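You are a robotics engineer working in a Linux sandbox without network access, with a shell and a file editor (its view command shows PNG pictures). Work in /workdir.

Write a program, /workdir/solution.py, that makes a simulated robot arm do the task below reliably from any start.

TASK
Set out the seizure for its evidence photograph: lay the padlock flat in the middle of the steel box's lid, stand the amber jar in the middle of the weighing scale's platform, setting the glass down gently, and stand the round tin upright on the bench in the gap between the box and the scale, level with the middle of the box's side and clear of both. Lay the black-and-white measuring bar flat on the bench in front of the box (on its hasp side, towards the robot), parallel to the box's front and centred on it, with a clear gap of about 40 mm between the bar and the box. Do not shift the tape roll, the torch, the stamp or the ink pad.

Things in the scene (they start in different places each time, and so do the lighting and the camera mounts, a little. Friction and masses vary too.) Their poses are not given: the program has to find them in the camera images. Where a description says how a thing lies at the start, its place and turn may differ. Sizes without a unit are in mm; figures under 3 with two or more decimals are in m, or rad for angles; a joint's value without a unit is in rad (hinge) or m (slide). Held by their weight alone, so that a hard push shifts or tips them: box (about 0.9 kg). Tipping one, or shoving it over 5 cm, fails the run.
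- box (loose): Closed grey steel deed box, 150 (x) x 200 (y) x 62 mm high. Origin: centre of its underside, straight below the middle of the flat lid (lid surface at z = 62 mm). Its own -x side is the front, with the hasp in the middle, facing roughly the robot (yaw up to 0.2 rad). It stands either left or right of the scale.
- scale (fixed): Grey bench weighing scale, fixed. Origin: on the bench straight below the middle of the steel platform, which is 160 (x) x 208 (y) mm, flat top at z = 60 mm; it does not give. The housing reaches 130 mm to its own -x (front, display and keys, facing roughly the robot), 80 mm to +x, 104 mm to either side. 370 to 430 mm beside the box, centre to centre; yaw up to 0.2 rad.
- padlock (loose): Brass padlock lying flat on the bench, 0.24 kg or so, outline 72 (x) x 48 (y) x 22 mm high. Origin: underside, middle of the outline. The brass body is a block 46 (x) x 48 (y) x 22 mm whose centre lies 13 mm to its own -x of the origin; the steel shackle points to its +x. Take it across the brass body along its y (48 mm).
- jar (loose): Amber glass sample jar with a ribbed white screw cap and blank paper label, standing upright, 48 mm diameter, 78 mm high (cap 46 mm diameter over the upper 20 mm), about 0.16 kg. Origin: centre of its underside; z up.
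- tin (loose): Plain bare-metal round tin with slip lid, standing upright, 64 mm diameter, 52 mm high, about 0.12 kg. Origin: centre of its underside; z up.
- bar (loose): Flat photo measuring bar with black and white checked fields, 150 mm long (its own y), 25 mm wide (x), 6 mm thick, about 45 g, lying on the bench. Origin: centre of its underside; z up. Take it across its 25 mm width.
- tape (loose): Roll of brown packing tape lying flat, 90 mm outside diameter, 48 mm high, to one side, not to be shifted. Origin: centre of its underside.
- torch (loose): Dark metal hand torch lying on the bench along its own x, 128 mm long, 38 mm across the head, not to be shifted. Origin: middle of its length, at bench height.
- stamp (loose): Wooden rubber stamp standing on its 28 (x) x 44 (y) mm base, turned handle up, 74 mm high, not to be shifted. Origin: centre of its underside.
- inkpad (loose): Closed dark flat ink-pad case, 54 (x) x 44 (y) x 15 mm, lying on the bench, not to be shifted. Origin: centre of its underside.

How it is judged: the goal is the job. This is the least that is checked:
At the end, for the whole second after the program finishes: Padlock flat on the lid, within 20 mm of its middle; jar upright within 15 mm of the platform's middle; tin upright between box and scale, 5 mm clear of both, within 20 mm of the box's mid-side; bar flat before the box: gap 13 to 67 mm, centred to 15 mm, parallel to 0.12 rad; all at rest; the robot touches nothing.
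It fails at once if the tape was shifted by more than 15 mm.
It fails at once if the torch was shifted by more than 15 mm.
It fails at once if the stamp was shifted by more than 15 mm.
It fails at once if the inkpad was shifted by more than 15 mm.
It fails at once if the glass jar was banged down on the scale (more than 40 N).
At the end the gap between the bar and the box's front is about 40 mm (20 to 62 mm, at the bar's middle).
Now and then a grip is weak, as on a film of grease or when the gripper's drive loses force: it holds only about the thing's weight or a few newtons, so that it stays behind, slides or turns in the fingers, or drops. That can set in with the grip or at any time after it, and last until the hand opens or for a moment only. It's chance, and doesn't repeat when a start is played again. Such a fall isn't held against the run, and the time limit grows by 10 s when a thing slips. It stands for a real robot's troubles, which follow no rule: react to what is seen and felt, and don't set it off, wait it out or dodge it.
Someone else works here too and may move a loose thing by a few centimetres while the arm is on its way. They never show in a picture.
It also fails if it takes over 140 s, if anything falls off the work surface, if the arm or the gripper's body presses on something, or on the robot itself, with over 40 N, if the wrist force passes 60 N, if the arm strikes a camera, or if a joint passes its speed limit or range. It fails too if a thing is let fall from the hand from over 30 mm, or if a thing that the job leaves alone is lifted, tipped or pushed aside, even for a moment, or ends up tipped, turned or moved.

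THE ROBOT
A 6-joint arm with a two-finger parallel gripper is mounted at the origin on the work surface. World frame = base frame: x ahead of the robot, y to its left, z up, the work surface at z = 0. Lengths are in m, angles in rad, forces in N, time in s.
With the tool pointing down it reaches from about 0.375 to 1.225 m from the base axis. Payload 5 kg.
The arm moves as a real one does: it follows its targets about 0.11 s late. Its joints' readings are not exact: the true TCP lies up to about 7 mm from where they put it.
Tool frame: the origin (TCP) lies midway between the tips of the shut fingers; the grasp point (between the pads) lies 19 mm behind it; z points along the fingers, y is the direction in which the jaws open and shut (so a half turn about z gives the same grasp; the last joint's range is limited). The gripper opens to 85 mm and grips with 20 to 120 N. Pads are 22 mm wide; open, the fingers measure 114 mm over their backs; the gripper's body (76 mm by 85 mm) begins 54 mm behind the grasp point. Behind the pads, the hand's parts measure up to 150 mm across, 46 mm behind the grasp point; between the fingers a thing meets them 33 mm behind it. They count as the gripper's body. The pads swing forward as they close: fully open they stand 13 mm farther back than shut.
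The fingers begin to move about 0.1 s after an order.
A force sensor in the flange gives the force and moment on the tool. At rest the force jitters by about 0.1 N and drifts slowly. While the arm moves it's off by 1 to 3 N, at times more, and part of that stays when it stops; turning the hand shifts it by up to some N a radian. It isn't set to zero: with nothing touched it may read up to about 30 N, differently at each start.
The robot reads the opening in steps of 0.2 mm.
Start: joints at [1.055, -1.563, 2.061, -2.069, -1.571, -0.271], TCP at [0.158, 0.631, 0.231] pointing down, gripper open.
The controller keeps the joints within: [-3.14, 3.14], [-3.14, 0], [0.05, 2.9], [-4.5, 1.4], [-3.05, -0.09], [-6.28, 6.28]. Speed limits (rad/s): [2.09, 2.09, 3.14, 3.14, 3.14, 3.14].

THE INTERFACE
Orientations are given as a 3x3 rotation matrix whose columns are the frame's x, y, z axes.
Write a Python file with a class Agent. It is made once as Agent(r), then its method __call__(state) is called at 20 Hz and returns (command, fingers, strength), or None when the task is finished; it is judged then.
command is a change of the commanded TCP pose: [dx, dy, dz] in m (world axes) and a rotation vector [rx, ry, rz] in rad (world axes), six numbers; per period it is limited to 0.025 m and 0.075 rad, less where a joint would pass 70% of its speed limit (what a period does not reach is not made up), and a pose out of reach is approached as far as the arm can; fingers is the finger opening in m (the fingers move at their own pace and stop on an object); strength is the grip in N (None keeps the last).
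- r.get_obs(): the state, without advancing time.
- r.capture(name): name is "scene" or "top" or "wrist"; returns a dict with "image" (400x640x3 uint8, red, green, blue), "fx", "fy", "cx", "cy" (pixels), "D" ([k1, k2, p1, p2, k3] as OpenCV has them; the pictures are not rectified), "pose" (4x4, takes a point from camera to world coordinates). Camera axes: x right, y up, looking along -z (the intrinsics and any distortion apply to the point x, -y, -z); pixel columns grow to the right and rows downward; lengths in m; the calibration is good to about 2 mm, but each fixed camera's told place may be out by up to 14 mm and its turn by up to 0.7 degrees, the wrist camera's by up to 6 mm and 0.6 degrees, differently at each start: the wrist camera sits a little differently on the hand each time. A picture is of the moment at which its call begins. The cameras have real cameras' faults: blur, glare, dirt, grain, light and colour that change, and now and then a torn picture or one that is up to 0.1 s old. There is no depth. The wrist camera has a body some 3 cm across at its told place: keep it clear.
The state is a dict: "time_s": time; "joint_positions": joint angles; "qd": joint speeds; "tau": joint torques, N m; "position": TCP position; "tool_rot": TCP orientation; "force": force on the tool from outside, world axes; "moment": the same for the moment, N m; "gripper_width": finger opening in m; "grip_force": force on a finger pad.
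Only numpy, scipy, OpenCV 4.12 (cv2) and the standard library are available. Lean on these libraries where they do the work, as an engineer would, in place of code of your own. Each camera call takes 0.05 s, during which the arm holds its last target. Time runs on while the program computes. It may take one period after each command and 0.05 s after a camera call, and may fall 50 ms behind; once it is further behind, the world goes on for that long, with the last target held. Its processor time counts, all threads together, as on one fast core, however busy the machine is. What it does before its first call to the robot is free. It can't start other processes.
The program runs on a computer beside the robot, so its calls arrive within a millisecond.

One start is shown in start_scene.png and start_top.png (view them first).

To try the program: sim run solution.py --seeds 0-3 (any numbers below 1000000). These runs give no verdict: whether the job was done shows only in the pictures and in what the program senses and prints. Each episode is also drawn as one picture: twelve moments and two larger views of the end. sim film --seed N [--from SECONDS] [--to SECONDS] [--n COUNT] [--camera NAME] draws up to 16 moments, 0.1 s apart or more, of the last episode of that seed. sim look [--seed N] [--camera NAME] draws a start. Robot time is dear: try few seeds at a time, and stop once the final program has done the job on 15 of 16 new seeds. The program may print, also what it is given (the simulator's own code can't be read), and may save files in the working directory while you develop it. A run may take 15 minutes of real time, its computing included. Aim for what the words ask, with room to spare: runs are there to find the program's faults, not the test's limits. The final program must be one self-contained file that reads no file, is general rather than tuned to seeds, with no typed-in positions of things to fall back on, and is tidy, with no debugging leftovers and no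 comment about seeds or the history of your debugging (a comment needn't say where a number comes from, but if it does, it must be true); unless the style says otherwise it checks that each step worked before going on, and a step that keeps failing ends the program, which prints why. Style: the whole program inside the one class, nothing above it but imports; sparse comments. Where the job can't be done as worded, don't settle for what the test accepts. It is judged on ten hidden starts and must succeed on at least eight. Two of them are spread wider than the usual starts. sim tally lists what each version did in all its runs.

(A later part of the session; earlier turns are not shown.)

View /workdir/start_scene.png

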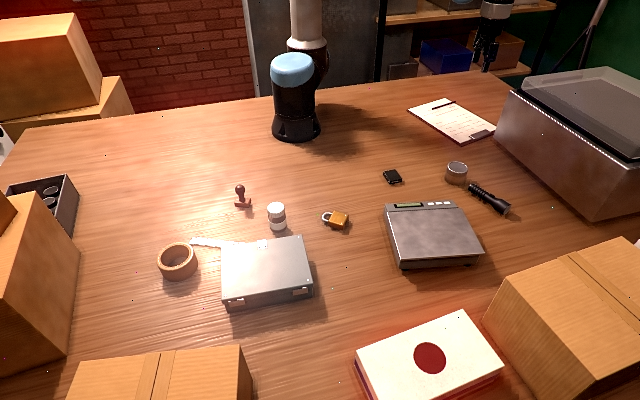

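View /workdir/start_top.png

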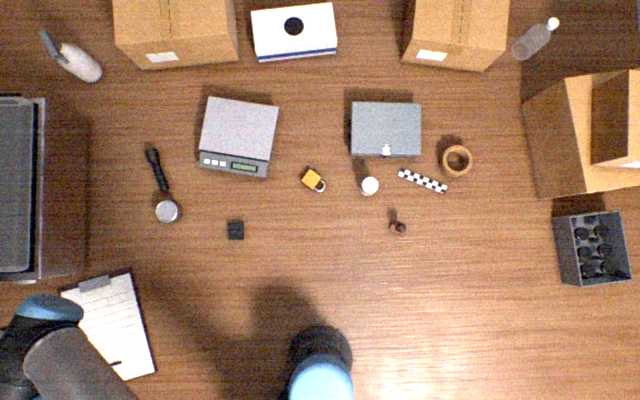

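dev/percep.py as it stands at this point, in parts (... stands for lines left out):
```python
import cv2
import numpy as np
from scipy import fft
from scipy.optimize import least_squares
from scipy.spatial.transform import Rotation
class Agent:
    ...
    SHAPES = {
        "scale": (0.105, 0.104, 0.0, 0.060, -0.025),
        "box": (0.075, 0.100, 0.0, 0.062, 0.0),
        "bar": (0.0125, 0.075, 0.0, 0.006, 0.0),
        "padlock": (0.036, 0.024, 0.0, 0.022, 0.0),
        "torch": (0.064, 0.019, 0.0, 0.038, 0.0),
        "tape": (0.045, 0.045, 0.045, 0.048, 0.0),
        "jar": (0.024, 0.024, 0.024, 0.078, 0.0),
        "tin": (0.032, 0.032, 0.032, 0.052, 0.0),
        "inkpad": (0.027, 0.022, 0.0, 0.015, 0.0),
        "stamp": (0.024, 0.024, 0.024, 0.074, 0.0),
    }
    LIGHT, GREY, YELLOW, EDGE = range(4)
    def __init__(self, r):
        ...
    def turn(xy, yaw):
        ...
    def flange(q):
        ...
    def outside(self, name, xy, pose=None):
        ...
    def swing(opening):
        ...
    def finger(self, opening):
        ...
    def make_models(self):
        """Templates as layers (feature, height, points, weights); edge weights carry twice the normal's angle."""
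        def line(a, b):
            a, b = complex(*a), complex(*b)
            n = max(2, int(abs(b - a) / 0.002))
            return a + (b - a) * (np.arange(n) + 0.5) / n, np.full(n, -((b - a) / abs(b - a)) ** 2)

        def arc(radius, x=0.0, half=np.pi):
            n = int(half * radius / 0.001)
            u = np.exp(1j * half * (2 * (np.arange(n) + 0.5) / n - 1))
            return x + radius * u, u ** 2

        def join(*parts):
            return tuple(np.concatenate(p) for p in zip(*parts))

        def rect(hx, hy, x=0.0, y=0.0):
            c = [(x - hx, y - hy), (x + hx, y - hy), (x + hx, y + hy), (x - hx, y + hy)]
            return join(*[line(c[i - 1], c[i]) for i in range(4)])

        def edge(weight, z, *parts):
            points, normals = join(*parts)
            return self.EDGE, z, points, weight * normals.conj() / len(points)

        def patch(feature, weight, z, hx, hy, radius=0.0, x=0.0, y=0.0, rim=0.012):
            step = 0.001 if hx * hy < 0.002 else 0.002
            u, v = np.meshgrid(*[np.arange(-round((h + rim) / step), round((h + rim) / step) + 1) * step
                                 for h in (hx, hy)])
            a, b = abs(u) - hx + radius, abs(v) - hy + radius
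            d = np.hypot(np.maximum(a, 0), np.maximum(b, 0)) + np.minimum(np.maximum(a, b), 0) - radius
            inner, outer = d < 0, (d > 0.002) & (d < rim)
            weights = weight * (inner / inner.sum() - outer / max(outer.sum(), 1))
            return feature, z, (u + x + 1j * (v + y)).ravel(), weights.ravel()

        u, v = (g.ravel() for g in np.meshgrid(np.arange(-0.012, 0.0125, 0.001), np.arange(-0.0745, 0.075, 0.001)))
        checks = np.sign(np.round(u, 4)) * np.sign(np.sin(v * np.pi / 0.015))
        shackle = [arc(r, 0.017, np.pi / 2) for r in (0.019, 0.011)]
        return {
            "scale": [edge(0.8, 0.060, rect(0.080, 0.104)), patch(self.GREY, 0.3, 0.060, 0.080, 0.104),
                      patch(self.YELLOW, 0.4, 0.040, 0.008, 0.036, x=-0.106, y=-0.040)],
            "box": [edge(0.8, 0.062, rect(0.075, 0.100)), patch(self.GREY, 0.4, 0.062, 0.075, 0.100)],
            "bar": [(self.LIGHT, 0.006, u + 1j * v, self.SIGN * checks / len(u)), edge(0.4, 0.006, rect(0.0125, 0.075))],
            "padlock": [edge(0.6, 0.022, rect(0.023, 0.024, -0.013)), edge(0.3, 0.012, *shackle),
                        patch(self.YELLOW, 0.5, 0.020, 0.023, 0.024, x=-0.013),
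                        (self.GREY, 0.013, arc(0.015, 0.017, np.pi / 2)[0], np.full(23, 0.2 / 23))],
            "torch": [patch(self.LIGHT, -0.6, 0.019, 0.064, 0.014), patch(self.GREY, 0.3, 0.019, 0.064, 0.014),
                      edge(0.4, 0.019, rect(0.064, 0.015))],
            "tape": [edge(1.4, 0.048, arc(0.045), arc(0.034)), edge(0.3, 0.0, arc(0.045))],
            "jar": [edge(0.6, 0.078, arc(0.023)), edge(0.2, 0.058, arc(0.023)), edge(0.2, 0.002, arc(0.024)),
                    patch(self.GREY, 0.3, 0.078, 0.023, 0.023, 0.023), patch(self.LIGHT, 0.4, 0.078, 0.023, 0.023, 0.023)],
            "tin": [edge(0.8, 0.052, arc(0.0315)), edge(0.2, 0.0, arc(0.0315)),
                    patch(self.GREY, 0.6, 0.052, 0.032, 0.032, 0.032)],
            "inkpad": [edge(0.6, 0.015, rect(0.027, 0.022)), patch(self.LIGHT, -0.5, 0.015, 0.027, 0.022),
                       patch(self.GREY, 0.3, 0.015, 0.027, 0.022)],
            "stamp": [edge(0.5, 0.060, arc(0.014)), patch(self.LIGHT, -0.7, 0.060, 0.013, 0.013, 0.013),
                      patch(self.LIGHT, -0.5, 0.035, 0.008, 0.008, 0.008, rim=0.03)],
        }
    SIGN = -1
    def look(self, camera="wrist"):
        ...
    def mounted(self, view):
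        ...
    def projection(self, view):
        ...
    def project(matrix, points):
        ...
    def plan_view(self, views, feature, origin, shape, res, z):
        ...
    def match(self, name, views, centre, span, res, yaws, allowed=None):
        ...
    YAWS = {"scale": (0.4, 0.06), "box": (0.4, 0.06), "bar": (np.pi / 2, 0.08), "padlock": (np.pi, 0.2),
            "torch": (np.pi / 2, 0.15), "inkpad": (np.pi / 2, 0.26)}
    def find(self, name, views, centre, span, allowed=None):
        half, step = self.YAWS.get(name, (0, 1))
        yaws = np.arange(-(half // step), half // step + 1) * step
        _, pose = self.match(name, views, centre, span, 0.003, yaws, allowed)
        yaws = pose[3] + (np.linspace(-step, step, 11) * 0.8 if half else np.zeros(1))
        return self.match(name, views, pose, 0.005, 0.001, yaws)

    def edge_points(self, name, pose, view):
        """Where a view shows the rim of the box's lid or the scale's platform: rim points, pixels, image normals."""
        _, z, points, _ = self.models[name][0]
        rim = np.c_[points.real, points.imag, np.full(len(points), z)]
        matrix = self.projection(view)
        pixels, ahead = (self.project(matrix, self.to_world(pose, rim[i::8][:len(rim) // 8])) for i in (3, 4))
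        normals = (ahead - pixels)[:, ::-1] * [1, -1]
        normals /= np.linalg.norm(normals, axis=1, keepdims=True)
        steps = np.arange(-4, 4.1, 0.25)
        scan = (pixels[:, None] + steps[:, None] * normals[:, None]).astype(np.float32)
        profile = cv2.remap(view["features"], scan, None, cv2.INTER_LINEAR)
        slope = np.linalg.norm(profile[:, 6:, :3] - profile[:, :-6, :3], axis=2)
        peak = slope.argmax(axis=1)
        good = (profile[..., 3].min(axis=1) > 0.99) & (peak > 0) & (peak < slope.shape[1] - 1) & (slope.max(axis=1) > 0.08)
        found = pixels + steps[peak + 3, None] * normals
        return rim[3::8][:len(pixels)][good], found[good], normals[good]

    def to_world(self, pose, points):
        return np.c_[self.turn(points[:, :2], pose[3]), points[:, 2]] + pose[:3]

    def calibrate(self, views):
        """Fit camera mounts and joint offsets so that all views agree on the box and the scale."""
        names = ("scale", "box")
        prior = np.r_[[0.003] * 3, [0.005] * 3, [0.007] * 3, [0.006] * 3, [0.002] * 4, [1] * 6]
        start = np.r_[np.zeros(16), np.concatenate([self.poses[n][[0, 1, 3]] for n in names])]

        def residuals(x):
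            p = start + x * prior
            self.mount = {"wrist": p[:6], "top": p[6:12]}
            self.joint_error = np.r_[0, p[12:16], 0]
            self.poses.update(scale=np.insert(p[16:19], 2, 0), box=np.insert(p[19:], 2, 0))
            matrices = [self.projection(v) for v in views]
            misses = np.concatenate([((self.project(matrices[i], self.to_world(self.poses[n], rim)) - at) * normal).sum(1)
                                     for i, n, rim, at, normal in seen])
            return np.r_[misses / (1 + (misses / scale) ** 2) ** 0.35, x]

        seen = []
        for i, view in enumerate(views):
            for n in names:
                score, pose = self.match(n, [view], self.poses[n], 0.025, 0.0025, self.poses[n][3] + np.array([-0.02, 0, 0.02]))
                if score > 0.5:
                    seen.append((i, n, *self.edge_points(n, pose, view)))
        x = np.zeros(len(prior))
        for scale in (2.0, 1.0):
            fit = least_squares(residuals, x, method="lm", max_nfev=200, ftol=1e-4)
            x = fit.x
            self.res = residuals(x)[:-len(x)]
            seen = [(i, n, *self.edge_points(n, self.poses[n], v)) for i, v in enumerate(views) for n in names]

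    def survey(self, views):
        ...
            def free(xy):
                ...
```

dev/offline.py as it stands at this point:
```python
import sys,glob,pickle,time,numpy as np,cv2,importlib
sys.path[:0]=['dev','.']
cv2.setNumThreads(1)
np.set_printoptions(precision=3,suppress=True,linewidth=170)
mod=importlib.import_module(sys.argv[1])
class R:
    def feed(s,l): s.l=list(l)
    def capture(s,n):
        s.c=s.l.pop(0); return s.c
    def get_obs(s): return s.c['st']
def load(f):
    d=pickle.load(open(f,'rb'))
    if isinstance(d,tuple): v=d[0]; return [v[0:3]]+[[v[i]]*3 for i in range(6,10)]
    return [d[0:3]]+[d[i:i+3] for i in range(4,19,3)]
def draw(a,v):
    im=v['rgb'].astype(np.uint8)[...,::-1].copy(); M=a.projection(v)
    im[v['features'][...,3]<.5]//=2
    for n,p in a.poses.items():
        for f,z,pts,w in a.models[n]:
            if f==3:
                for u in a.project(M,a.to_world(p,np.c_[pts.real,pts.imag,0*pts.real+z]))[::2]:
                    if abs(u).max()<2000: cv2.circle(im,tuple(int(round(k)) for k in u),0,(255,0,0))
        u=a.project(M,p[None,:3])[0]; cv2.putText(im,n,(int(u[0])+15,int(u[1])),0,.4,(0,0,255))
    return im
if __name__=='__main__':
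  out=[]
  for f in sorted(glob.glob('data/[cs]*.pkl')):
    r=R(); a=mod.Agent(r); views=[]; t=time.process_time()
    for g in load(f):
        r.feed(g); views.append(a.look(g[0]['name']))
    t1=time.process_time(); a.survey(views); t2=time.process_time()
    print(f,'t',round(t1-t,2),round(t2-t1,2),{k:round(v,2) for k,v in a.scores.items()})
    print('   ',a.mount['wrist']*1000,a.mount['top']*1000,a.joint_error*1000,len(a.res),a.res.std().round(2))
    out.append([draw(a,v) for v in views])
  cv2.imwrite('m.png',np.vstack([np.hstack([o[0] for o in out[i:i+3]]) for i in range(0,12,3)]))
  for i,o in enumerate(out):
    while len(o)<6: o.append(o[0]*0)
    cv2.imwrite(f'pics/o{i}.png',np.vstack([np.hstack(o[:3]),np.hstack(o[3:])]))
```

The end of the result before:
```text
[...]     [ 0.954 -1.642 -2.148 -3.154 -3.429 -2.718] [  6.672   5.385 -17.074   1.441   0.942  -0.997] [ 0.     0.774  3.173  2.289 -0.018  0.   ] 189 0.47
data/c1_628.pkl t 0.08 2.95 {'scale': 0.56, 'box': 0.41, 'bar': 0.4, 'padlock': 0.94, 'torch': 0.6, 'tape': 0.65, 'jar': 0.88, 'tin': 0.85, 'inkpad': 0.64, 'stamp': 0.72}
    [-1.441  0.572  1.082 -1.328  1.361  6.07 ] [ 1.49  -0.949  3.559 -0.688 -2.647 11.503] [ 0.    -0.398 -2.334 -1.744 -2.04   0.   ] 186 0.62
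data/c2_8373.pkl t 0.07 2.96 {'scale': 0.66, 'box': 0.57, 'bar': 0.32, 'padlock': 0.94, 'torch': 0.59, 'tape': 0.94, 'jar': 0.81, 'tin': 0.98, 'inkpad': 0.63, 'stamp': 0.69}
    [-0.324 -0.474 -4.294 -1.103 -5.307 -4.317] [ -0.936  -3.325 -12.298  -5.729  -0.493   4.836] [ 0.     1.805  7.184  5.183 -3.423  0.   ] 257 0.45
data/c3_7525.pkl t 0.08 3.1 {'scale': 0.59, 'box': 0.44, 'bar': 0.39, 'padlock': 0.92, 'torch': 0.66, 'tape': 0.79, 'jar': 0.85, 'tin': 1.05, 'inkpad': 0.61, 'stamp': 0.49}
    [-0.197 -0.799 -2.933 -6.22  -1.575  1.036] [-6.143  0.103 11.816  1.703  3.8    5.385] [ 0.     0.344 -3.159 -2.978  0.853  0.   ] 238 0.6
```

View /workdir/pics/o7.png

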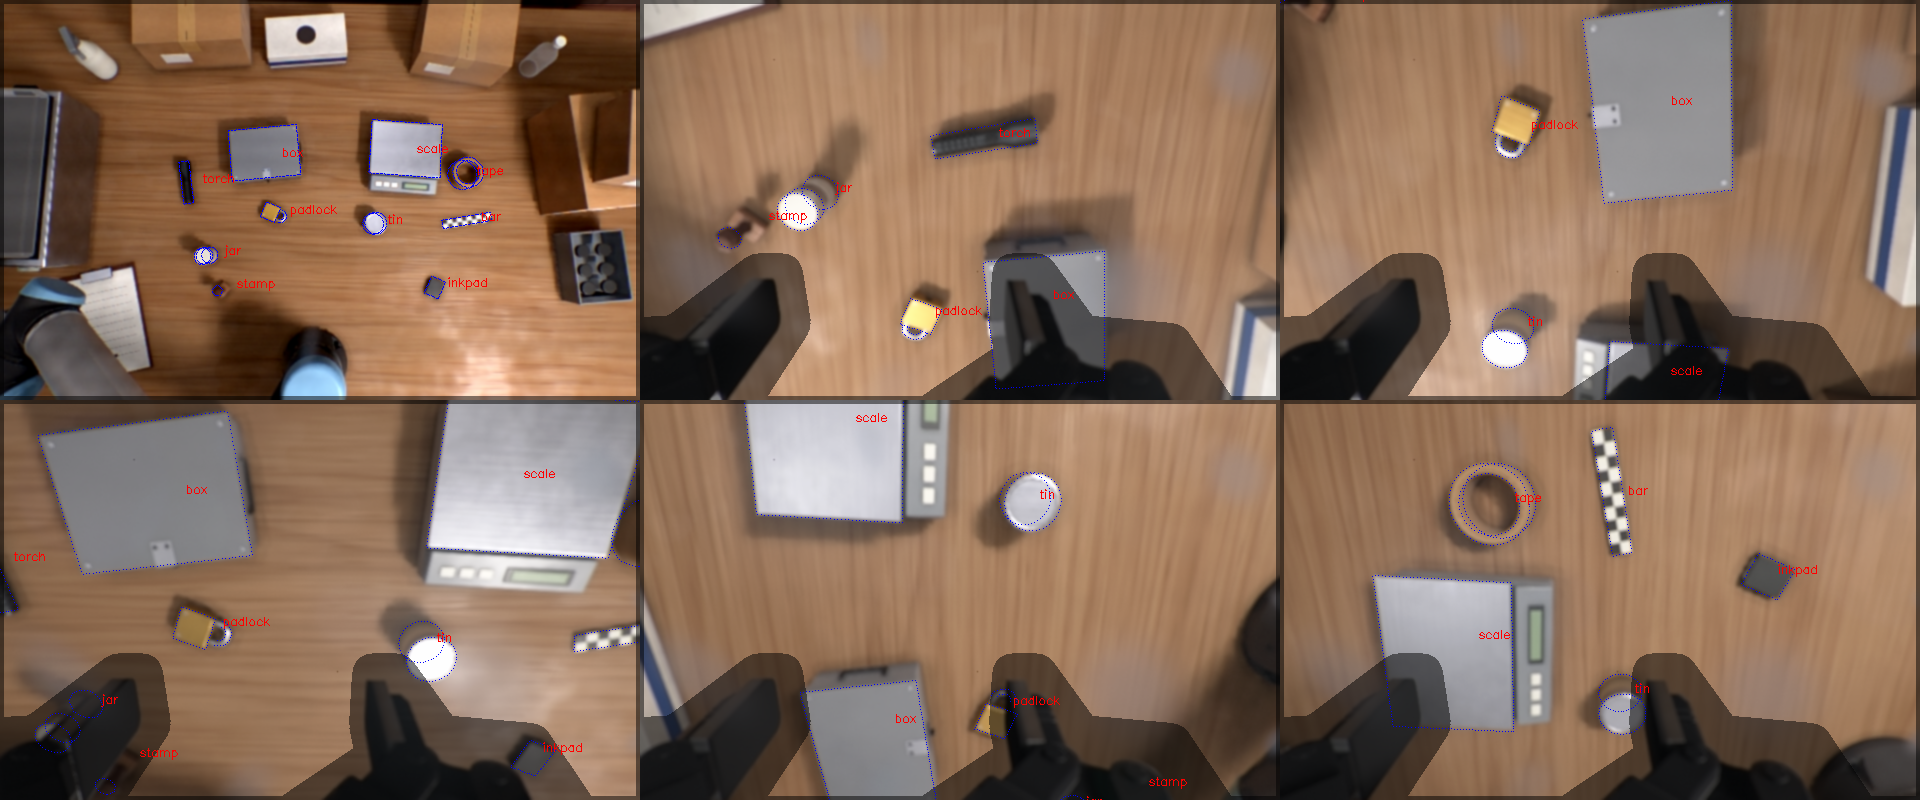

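```bash
cd /workdir; python3 - <<'E'
import re
s=open('dev/percep.py').read()
s=s.replace("[0.002] * 4, [1] * 6]","[0.002] * 4, [1] * 6, [0.7] * 4]")
s=s.replace("for n in names])]\n\n        def res","for n in names]), np.zeros(4)]\n\n        def res")
s=s.replace("np.insert(p[19:], 2, 0))","np.insert(p[19:22], 2, 0)); self.bleed = p[22:]")
s=s.replace("- at) * normal).sum(1)\n","- at) * normal).sum(1) + p[22 + 2 * (i > 0) + (n == 'box')]\n")
open('dev/percep.py','w').write(s)
s=open('dev/offline.py').read()
s=s.replace("len(a.res),","a.bleed,len(a.res),")
s=s.replace("    out.append([draw","""    if len(sys.argv)>2:
      for n in sys.argv[2].split(','):
        L=a.models[n]; o=[]
        for l in L:
            a.models[n]=[l]; o.append([a.match(n,vv,a.poses[n],0.0006,0.001,[a.poses[n][3]])[0] for vv in [views]+[[v] for v in views]])
        a.models[n]=L; print(n,a.poses[n]);print(np.array(o))
    out.append([draw""")
open('dev/offline.py','w').write(s)
E
OMP_NUM_THREADS=1 python3 dev/offline.py percep bar
```

```text
data/c0_2278.pkl t 0.1 3.16 {'scale': 0.58, 'box': 0.49, 'bar': 0.26, 'padlock': 0.88, 'torch': 0.45, 'tape': 0.66, 'jar': 0.54, 'tin': 0.96, 'inkpad': 0.53, 'stamp': 0.48}
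    [ 0.058 -1.421 -0.958 -2.909 -3.107 -3.519] [  3.893   5.992 -11.496   3.576  -1.511  -1.287] [ 0.     0.189  0.704  0.456 -0.073  0.   ] [-0.007 -1.059 -0.93  -0.434] 190 0.33
bar [0.337 0.284 0.    0.867]
[[0.144 0.043 0.238 0.151 0.    0.   ]
 [0.113 0.038 0.119 0.182 0.    0.   ]]
data/c1_628.pkl t 0.07 3.49 {'scale': 0.56, 'box': 0.41, 'bar': 0.39, 'padlock': 0.94, 'torch': 0.6, 'tape': 0.62, 'jar': 0.87, 'tin': 0.87, 'inkpad': 0.61, 'stamp': 0.75}
    [1.295 2.042 0.917 1.885 1.343 7.666] [ 0.265 -0.053 -4.597 -0.672 -2.116  7.438] [ 0.    -0.287 -1.648 -1.34  -1.326  0.   ] [ 0.34  -1.567  1.337  0.306] 194 0.54
bar [0.437 0.274 0.    0.013]
[[0.241 0.224 0.27  0.261 0.21  0.   ]
 [0.15  0.128 0.157 0.163 0.151 0.   ]]
data/c2_8373.pkl t 0.08 2.86 {'scale': 0.66, 'box': 0.57, 'bar': 0.31, 'padlock': 0.96, 'torch': 0.58, 'tape': 0.99, 'jar': 0.79, 'tin': 0.97, 'inkpad': 0.62, 'stamp': 0.69}
    [-0.441 -1.295 -3.37  -2.108 -5.996 -5.033] [ 1.383 -3.343 -2.392 -2.843  0.561  3.57 ] [ 0.     0.903  2.149  1.386 -1.274  0.   ] [-0.366 -1.045 -0.892 -0.312] 226 0.32
bar [ 0.39  -0.363  0.     0.838]
[[0.205 0.256 0.    0.    0.195 0.147]
 [0.108 0.113 0.    0.    0.092 0.108]]
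data/c3_7525.pkl t 0.07 3.06 {'scale': 0.59, 'box': 0.44, 'bar': 0.4, 'padlock': 0.92, 'torch': 0.68, 'tape': 0.6, 'jar': 0.86, 'tin': 1.01, 'inkpad': 0.65, 'stamp': 0.47}
    [-0.102 -1.634 -4.405 -4.3   -3.325  1.217] [-6.355  1.452 -9.061  0.178  4.051 -3.568] [ 0.     1.101  0.658 -0.028  0.825  0.   ] [ 0.722 -1.664  1.484 -0.468] 244 0.52
bar [ 0.426 -0.172  0.     0.029]
[[0.28  0.287 0.122 0.182 0.296 0.266]
 [0.123 0.1   0.073 0.066 0.125 0.144]]
data/s_12417.pkl t 0.09 3.48 {'scale': 0.54, 'box': 0.51, 'bar': 0.38, 'padlock': 0.89, 'torch': 0.48, 'tape': 0.87, 'jar': 0.63, 'tin': 1.08, 'inkpad': 0.4, 'stamp': 0.72}
    [-1.623  2.351  1.092  1.373  4.447  4.534] [-0.48   7.821  5.177  6.688  0.448 -0.999] [ 0.     1.489  3.025  2.81  -0.698  0.   ] [-0.784 -1.39  -0.824 -1.462] 325 0.4
bar [ 0.523 -0.026  0.     1.546]
[[ 0.235  0.092  0.     0.277  0.27   0.299  0.215]
 [ 0.151  0.14  -0.     0.159  0.2    0.152  0.079]]
data/s_18895.pkl t 0.09 3.59 {'scale': 0.65, 'box': 0.53, 'bar': 0.4, 'padlock': 1.03, 'torch': 0.71, 'tape': 0.91, 'jar': 1.01, 'tin': 1.11, 'inkpad': 0.58, 'stamp': 0.82}
    [ 0.812 -2.277  2.277 -0.035 -1.042 -4.439] [ 1.644  3.831 17.137  4.516  0.099  5.763] [ 0.     0.628  2.656  2.814 -0.491  0.   ] [-0.403 -1.309 -0.657 -1.593] 298 0.41
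bar [0.398 0.161 0.    1.293]
[[0.261 0.276 0.228 0.275 0.268 0.039 0.   ]
 [0.142 0.092 0.138 0.179 0.16  0.026 0.   ]]
data/s_3503.pkl t 0.09 3.42 {'scale': 0.56, 'box': 0.52, 'bar': 0.39, 'padlock': 1.11, 'torch': 0.71, 'tape': 0.95, 'jar': 0.9, 'tin': 0.68, 'inkpad': 0.56, 'stamp': 0.68}
    [ 0.057 -2.723 -2.076 -7.752  1.665  2.264] [-0.052  1.603 10.746  0.909  1.155  7.049] [ 0.     1.055  2.737  2.294 -2.059  0.   ] [-1.314 -1.638 -0.525 -1.244] 302 0.45
bar [ 0.412 -0.197  0.    -0.614]
[[0.232 0.189 0.    0.176 0.258 0.341 0.179]
 [0.154 0.13  0.    0.133 0.17  0.175 0.145]]
data/s_392.pkl t 0.09 3.85 {'scale': 0.64, 'box': 0.51, 'bar': 0.4, 'padlock': 1.02, 'torch': 0.69, 'tape': 0.9, 'jar': 1.0, 'tin': 0.97, 'inkpad': 0.61, 'stamp': 0.65}
    [ 2.206  1.797 -3.012 -1.713  1.905  9.231] [-3.757  1.684 -1.845  0.266  5.12   1.22 ] [ 0.     2.319  2.574  1.75  -0.301  0.   ] [-0.58  -1.311 -0.507 -1.398] 267 0.41
bar [ 0.428 -0.453  0.     0.186]
[[0.266 0.246 0.    0.    0.108 0.    0.313]
 [0.134 0.083 0.    0.    0.077 0.    0.181]]
data/s_4459.pkl t 0.08 3.52 {'scale': 0.57, 'box': 0.53, 'bar': 0.33, 'padlock': 0.97, 'torch': 0.36, 'tape': 0.74, 'jar': 0.6, 'tin': 0.9, 'inkpad': 0.55, 'stamp': 0.58}
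    [3.661 0.614 1.49  2.94  4.166 1.35 ] [ -2.636   7.906 -27.012   1.992   4.908   2.108] [0.    1.065 0.278 0.704 1.053 0.   ] [ 0.284 -0.275 -1.426 -0.939] 240 0.43
bar [ 0.463 -0.036  0.    -0.307]
[[0.23  0.021 0.014 0.29  0.314 0.298 0.141]
 [0.102 0.013 0.017 0.133 0.108 0.121 0.089]]
data/s_5449.pkl t 0.08 4.83 {'scale': 0.65, 'box': 0.5, 'bar': 0.35, 'padlock': 0.96, 'torch': 0.76, 'tape': 0.73, 'jar': 0.86, 'tin': 0.9, 'inkpad': 0.6, 'stamp': 0.64}
    [ 5.126  2.046 -0.471 -1.069 -4.399 -3.568] [ 0.658  7.654 -1.086  4.48   0.141  4.873] [0.    0.861 0.633 0.427 1.197 0.   ] [ 0.014 -1.482  1.256 -0.054] 199 0.54
bar [ 0.527 -0.003  0.    -1.36 ]
[[ 0.234  0.181 -0.     0.268  0.277  0.262  0.144]
 [ 0.112  0.082  0.     0.123  0.166  0.131  0.023]]
data/s_8141.pkl t 0.08 3.35 {'scale': 0.69, 'box': 0.53, 'bar': 0.17, 'padlock': 0.89, 'torch': 0.18, 'tape': 0.63, 'jar': 0.83, 'tin': 1.02, 'inkpad': 0.2, 'stamp': 0.44}
    [ 0.179 -0.993 -2.565  0.522  3.417  1.069] [ -1.127   6.537 -12.057   2.005   1.161  -3.721] [0.    1.064 1.314 0.698 1.098 0.   ] [-0.151 -1.189 -0.696 -1.584] 170 0.45
bar [ 0.547 -0.451  0.    -1.322]
[[0.013 0.02  0.    0.    0.    0.    0.006]
 [0.153 0.128 0.    0.    0.    0.    0.179]]
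data/s_8211.pkl t 0.08 3.5 {'scale': 0.6, 'box': 0.56, 'bar': 0.3, 'padlock': 1.04, 'torch': 0.51, 'tape': 0.9, 'jar': 0.83, 'tin': 0.93, 'inkpad': 0.67, 'stamp': 0.75}
    [ 1.66  -0.892 -2.5   -4.509  5.439  2.707] [ 2.438 -3.224  4.078 -3.768 -2.143  4.867] [ 0.     1.367  2.721  2.061 -0.652  0.   ] [-0.616 -1.211 -0.366 -1.048] 197 0.38
bar [0.422 0.371 0.    0.96 ]
[[0.143 0.05  0.289 0.    0.09  0.    0.   ]
 [0.161 0.035 0.199 0.    0.249 0.    0.   ]]
```

View /workdir/pics/o10.png

View /workdir/m.png

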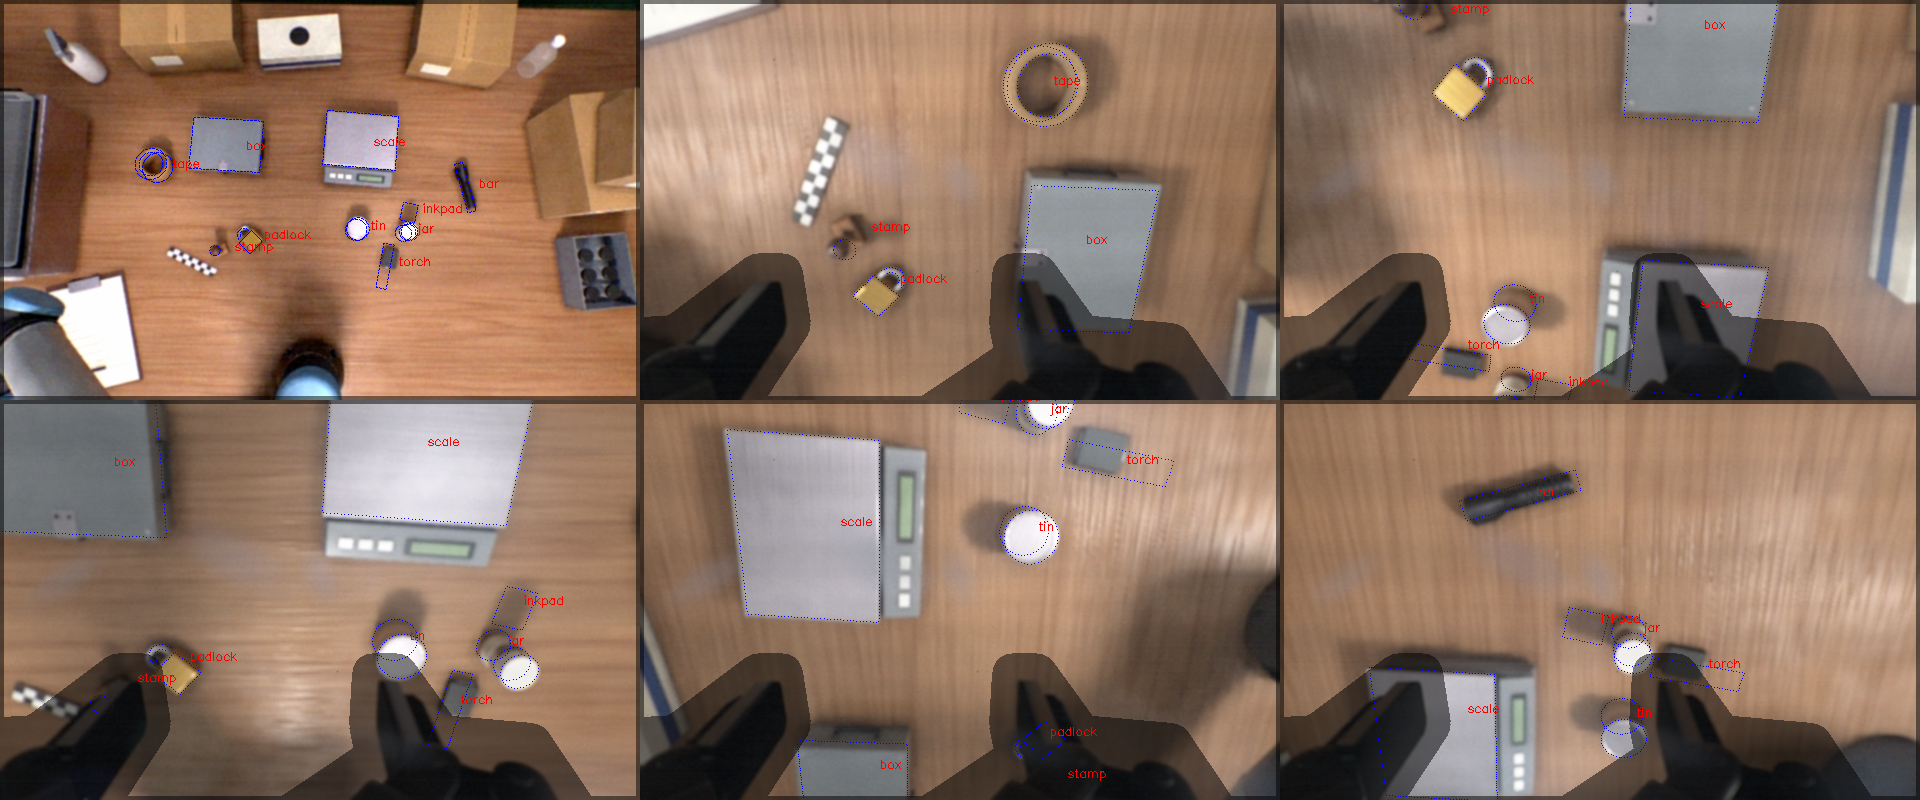

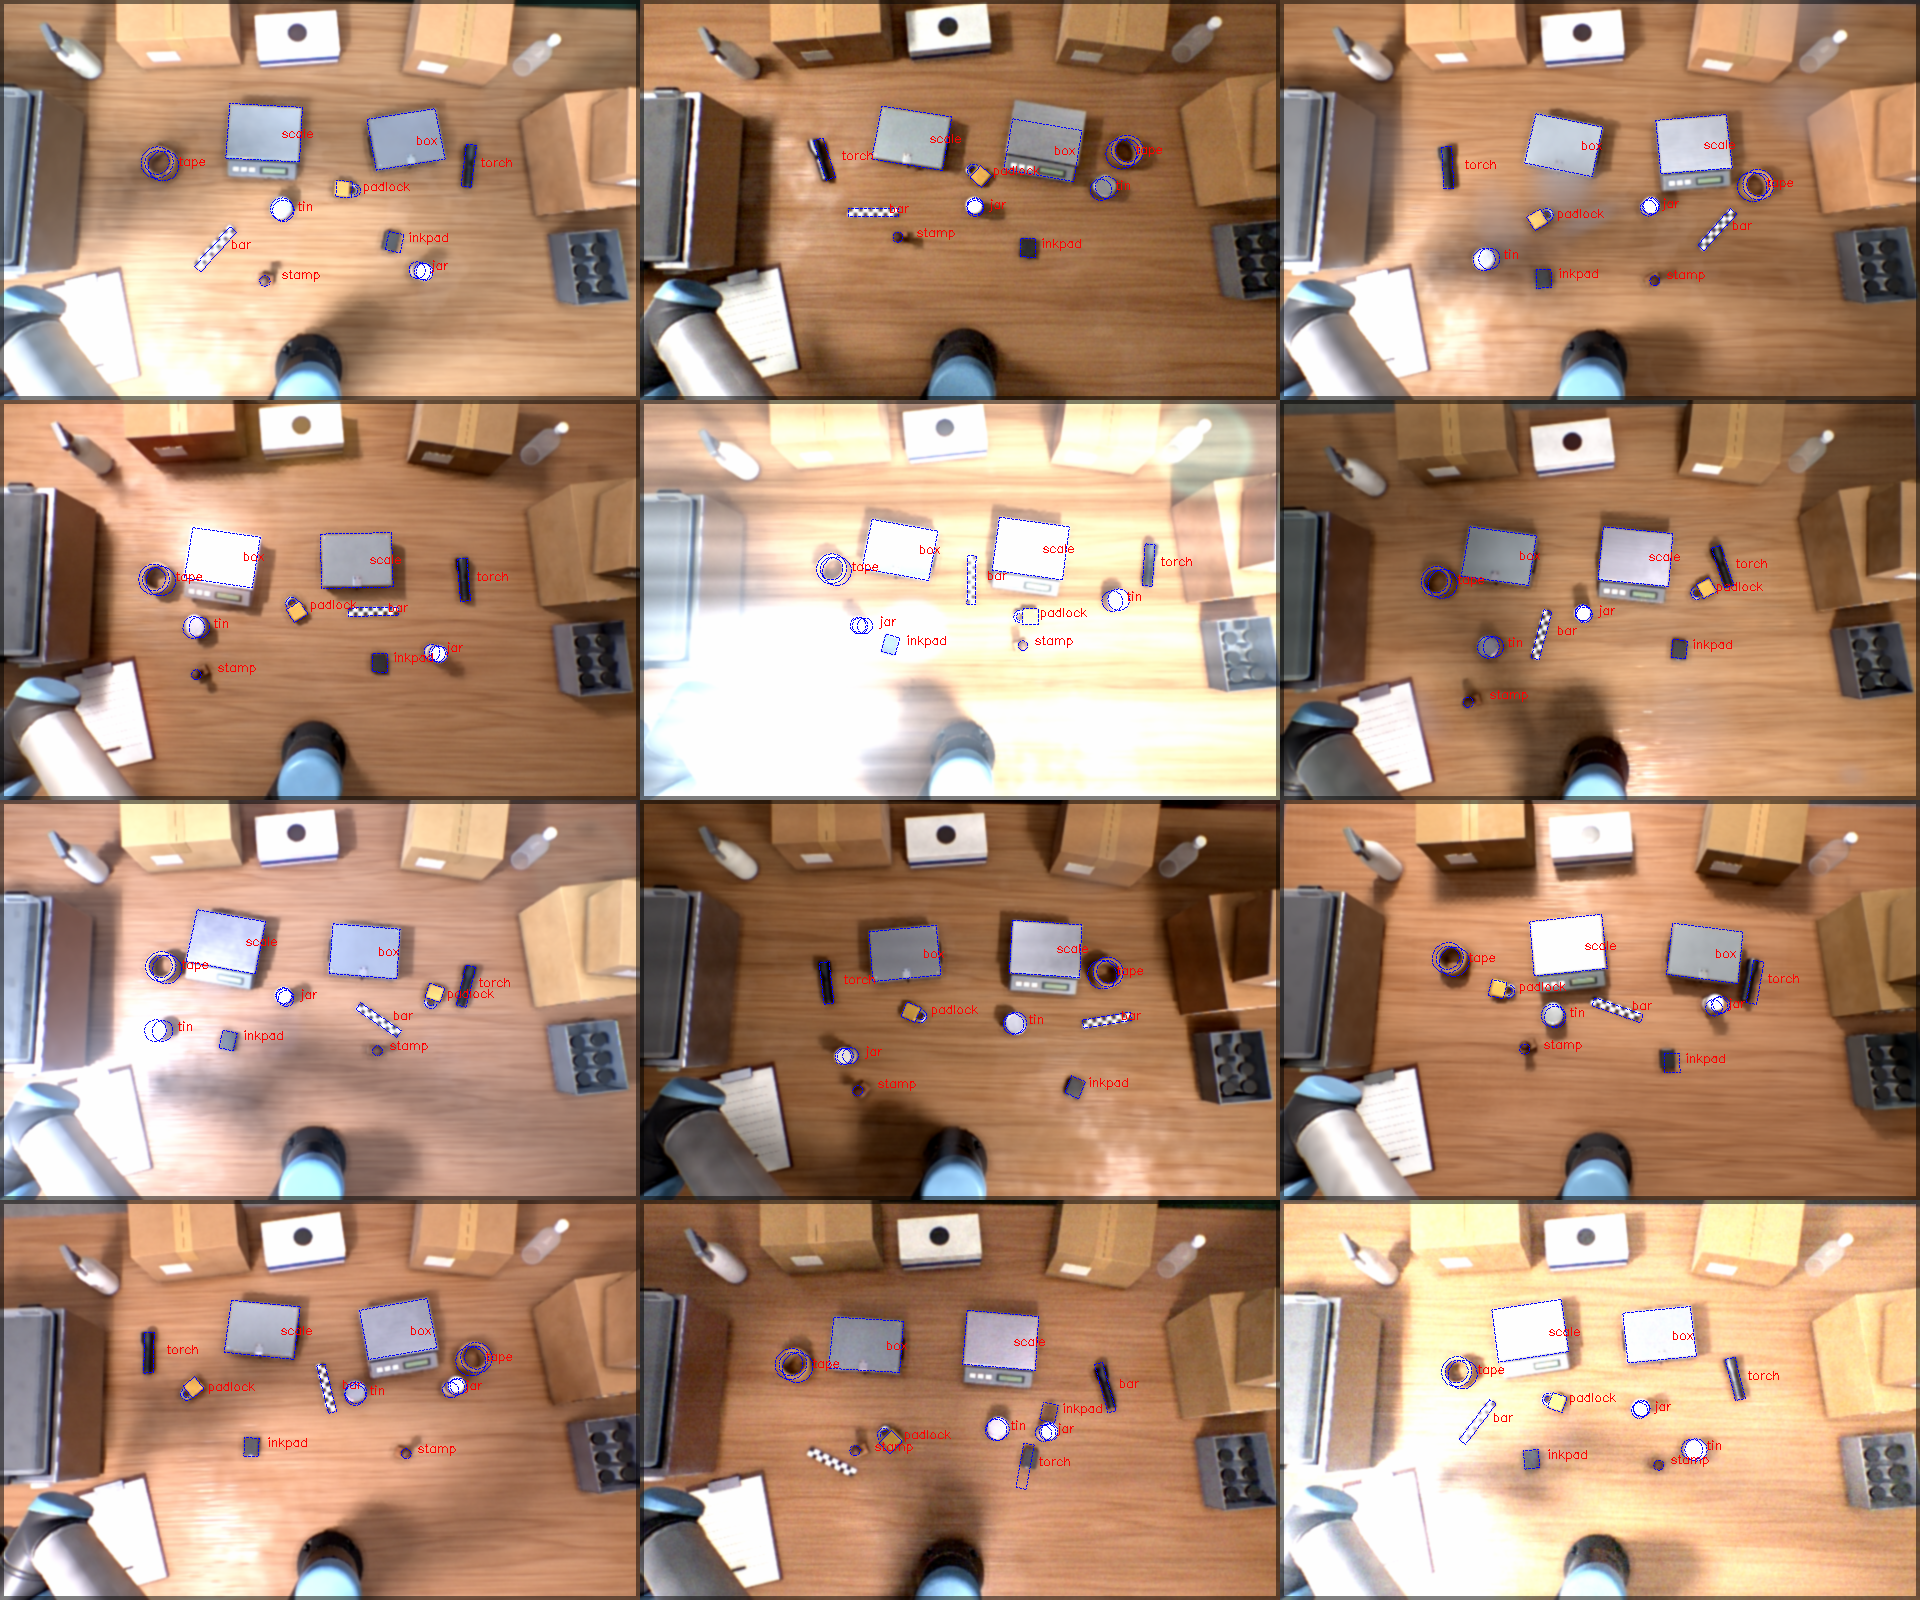

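```bash
cd /workdir; python3 - <<'E'
s=open('dev/percep.py').read()
a=s.index("    def edge_points"); b=s.index("    def to_world")
s=s[:a]+s[b:]
a=s.index("    def calibrate")
s=s[:a]+'''    def visible(self, name, view, pose):
        """The share of a thing's template that a view shows."""
        _, z, points, _ = self.models[name][0]
        pixels = self.project(self.projection(view), self.to_world(pose, np.c_[points.real, points.imag, points.real * 0 + z]))
        return cv2.remap(view["features"], pixels[None].astype(np.float32), None, cv2.INTER_NEAREST)[..., 3].mean()

    def calibrate(self, views, names, span):
        """Fit the camera mounts and joint offsets so that all views agree on where the named things are."""
        sightings = []
        for k, name in enumerate(names):
            for i, view in enumerate(views):
                share = self.visible(name, view, self.poses[name])
                if share > 0.75:
                    score, pose = self.match(name, [view], self.poses[name], span, span / 12, self.poses[name][3:])
                    if score > 0.4:
                        z = self.SHAPES[name][3]
                        pixel = self.project(self.projection(view), np.r_[pose[:2], z])
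                        sightings.append((i, k, z, pixel, 1.5 if share > 0.97 else 0.6))
        prior = np.r_[[0.003] * 3, [0.005] * 3, [0.007] * 3, [0.006] * 3, [0.0015] * 4]
        places = np.array([self.poses[name][:2] for name in names])

        def residuals(x):
            errors = x[:16] * prior
            self.mount, self.joint_error = {"wrist": errors[:6], "top": errors[6:12]}, np.r_[0, errors[12:], 0]
            xy = places + 0.05 * x[16:].reshape(-1, 2)
            matrices = [self.projection(view) for view in views]
            misses = np.ravel([weight * (self.project(matrices[i], np.r_[xy[k], z]) - pixel)
                               for i, k, z, pixel, weight in sightings])
            self.res = misses
            return np.r_[misses / (1 + misses ** 2 / 4) ** 0.3, x]

        x = least_squares(residuals, np.zeros(16 + places.size), ftol=1e-4, max_nfev=20).x
        residuals(x)
        for name, xy in zip(names, places + 0.05 * x[16:].reshape(-1, 2)):
            self.poses[name][:2] = xy

    def survey(self, views):
        self.scores = {}
        for name, (hx, hy, *_) in self.SHAPES.items():
            def free(xy):
                clear = np.linalg.norm(xy, axis=-1) > 0.25
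                for other in self.poses:
                    clear &= self.outside(other, xy) > min(hx, hy) - 0.005
                return clear
            big = name in ("scale", "box")
            centre, span = ([0.63, 0, 0], (0.17, 0.42)) if big else ([0.44, 0, 0], (0.34, 0.58))
            self.scores[name], self.poses[name] = self.find(name, views, np.array(centre), span, free)
            if name == "box":
                self.calibrate(views, list(self.poses), 0.024)
        self.calibrate(views, ["scale", "box", "bar", "padlock", "tape", "jar", "tin", "inkpad"], 0.012)
        for name in self.poses:
            self.scores[name], self.poses[name] = self.find(name, views, self.poses[name], 0.012)
'''
s=s.replace('''[edge(0.8, 0.060, rect(0.080, 0.104)), patch(self.GREY, 0.3, 0.060, 0.080, 0.104),
                      patch(self.YELLOW, 0.4,''','''[edge(0.7, 0.060, rect(0.080, 0.104)), patch(self.GREY, 0.5, 0.050, 0.105, 0.104, x=-0.025),
                      patch(self.YELLOW, 0.7,''')
s=s.replace("self.SIGN * checks","-2.5 * checks").replace("    SIGN = -1\n","")
open('dev/percep.py','w').write(s)
s=open('dev/offline.py').read()
s=s.replace("a.bleed,","").replace("for i in range(6,10)]","for i in range(6,15)]").replace("while len(o)<6","o=o[:6]\n    while len(o)<6")
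s=s.replace("    out.append([draw","    pickle.dump((a.poses,a.mount,a.joint_error,views),open('/tmp/'+f[5:],'wb'))\n    out.append([draw")
open('dev/offline.py','w').write(s)
E
OMP_NUM_THREADS=1 python3 dev/offline.py percep
cat > dev/fuse.py <<'E'
import sys,pickle,numpy as np,cv2
sys.path[:0]=['dev']
import percep
def load(f):
    a=percep.Agent(None); a.poses,a.mount,a.joint_error,views=pickle.load(open('/tmp/'+f,'rb')); return a,views
def fuse(a,views,n,z,half=.14,res=.0005):
    p=a.poses[n]; N=int(2*half/res); c,s=np.cos(p[3]),np.sin(p[3])
    A=np.array([[c,-s,0,p[0]],[s,c,0,p[1]],[0,0,1,0],[0,0,0,1]])@np.array([[0,-res,half],[-res,0,half],[0,0,z],[0,0,1]])
    t=0;w=0
    for v in views:
        H=a.projection(v)@A
        m=cv2.warpPerspective(v['features'],H,(N,N),flags=cv2.WARP_INVERSE_MAP|1)[...,3:]
        t=t+m*cv2.warpPerspective(v['rgb'],H,(N,N),flags=cv2.WARP_INVERSE_MAP|1);w=w+m
    im=(t/np.maximum(w,1e-3)).astype(np.uint8)[...,::-1].copy()
    for f,zz,pts,_ in a.models[n]:
        if f==3:
            for q in pts[::2]: cv2.circle(im,(int(round((half-q.imag)/res)),int(round((half-q.real)/res))),0,(255,0,0))
    return im
if __name__=='__main__':
    a,v=load('c3_7525.pkl'); b,u=load('c2_8373.pkl');c,w=load('s_392.pkl')
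    cv2.imwrite('m.png',np.vstack([np.hstack([fuse(a,v[1:],'scale',z) for z in (.03,.04,.06)]),np.hstack([fuse(a,v[1:],'box',.062),fuse(b,u[1:],'box',.062),fuse(c,w[1:],'box',.062)])]))
E
python3 dev/fuse.py
```

View /workdir/m.png

```text
data/c0_2278.pkl t 0.2 6.56 {'scale': 0.99, 'box': 0.61, 'bar': 0.65, 'padlock': 1.0, 'torch': 0.61, 'tape': 0.87, 'jar': 0.86, 'tin': 1.05, 'inkpad': 0.63, 'stamp': 0.51}
    [ 1.972  1.165 -0.603  1.633 -5.562 -5.07 ] [ 8.162  5.496  7.745  4.692 -4.75   1.165] [ 0.     0.644  1.635  1.057 -0.32   0.   ] 52 0.76
data/c1_628.pkl t 0.15 6.85 {'scale': 0.94, 'box': 0.62, 'bar': 0.8, 'padlock': 0.72, 'torch': 0.56, 'tape': 0.87, 'jar': 0.87, 'tin': 1.02, 'inkpad': 0.68, 'stamp': 0.69}
    [-2.684  1.893  0.402 -2.163 -2.835  4.381] [ 1.07  -4.412 -3.545 -3.341 -2.309  2.578] [ 0.     0.939  1.32   1.013 -1.529  0.   ] 62 3.44
data/c2_8373.pkl t 0.13 6.37 {'scale': 0.97, 'box': 0.64, 'bar': 0.63, 'padlock': 1.04, 'torch': 0.59, 'tape': 0.93, 'jar': 0.78, 'tin': 1.02, 'inkpad': 0.62, 'stamp': 0.7}
    [-0.997  2.263 -1.873 -1.641 -5.518 -2.564] [-0.036 -1.665 -1.394 -1.221  0.166  7.416] [ 0.     0.915  1.67   0.645 -0.364  0.   ] 50 0.79
data/c3_7525.pkl t 0.18 6.94 {'scale': 0.87, 'box': 0.67, 'bar': 0.84, 'padlock': 0.66, 'torch': 0.69, 'tape': 0.87, 'jar': 0.86, 'tin': 1.07, 'inkpad': 0.72, 'stamp': 0.51}
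    [-0.526  2.988 -2.701 -8.399 -3.336 -2.102] [-5.044 -0.367  1.712 -0.111  5.256  1.734] [0.    1.196 1.423 1.864 0.07  0.   ] 54 3.5
data/s_12417.pkl t 0.09 5.3 {'scale': 0.86, 'box': 0.58, 'bar': 0.72, 'padlock': 0.89, 'torch': 0.48, 'tape': 0.89, 'jar': 0.59, 'tin': 1.04, 'inkpad': 0.42, 'stamp': 0.73}
    [-1.603  2.954  4.334  0.939  4.759  3.713] [ 0.611  8.632  7.613  7.788 -0.461 -3.137] [ 0.     0.123  1.189  1.428 -0.707  0.   ] 40 0.62
data/s_18895.pkl t 0.09 4.89 {'scale': 1.16, 'box': 0.65, 'bar': 0.81, 'padlock': 1.04, 'torch': 0.7, 'tape': 0.97, 'jar': 1.01, 'tin': 1.09, 'inkpad': 0.62, 'stamp': 0.87}
    [ 2.062 -0.6    2.216 -3.69   1.742 -4.593] [ 3.31   5.387 14.509  4.899  0.111  8.262] [ 0.    -0.042  1.103  1.194 -0.881  0.   ] 44 0.74
data/s_3503.pkl t 0.08 4.7 {'scale': 0.89, 'box': 0.66, 'bar': 0.77, 'padlock': 1.1, 'torch': 0.71, 'tape': 1.02, 'jar': 0.91, 'tin': 0.64, 'inkpad': 0.58, 'stamp': 0.68}
    [-0.446 -3.836 -0.502 -3.896  0.07   2.504] [ 0.874  1.771 12.878  1.82   1.066  7.334] [ 0.     0.137  0.529  0.534 -0.442  0.   ] 42 0.38
data/s_392.pkl t 0.11 4.73 {'scale': 0.92, 'box': 0.59, 'bar': 0.74, 'padlock': 1.0, 'torch': 0.68, 'tape': 0.96, 'jar': 1.02, 'tin': 0.94, 'inkpad': 0.66, 'stamp': 0.66}
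    [ 0.997  2.751  0.976 -3.44  -2.536  1.51 ] [-3.497  1.394  2.449  1.434  3.513  3.71 ] [ 0.     0.453  0.667  0.657 -1.294  0.   ] 42 0.6
data/s_4459.pkl t 0.08 5.09 {'scale': 0.95, 'box': 0.49, 'bar': 0.86, 'padlock': 1.06, 'torch': 0.47, 'tape': 0.91, 'jar': 0.94, 'tin': 1.0, 'inkpad': 0.74, 'stamp': 0.66}
    [ 2.624  1.062 -1.578  1.746  3.    -1.44 ] [-0.04   1.574  4.068  1.616  2.626 -0.729] [0.    0.756 1.234 0.916 0.816 0.   ] 48 1.66
data/s_5449.pkl t 0.07 4.84 {'scale': 1.11, 'box': 0.63, 'bar': 0.77, 'padlock': 1.08, 'torch': 0.75, 'tape': 0.72, 'jar': 0.94, 'tin': 1.06, 'inkpad': 0.67, 'stamp': 0.71}
    [ 4.242  1.989  5.246 -1.547 -3.775 -4.322] [3.056 4.538 4.118 2.774 0.837 1.525] [ 0.    -0.242  0.692  1.085  0.303  0.   ] 44 0.75
data/s_8141.pkl t 0.1 4.87 {'scale': 1.01, 'box': 0.62, 'bar': 0.71, 'padlock': 1.07, 'torch': 0.72, 'tape': 0.86, 'jar': 0.93, 'tin': 1.08, 'inkpad': 0.65, 'stamp': 0.63}
    [ 0.064  0.732 -2.885 -0.885  1.573 -0.998] [-0.86   2.275  6.656  2.573  2.215 -2.033] [0.    0.357 0.471 0.04  0.307 0.   ] 40 0.52
data/s_8211.pkl t 0.1 4.96 {'scale': 0.84, 'box': 0.61, 'bar': 0.54, 'padlock': 1.1, 'torch': 0.51, 'tape': 0.94, 'jar': 0.88, 'tin': 0.94, 'inkpad': 0.67, 'stamp': 0.79}
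    [-0.015 -1.113 -0.326 -2.8    4.12   1.804] [ 2.951 -4.238  9.078 -2.994 -2.217  5.35 ] [0.    0.694 1.279 1.208 0.3   0.   ] 44 0.66
```

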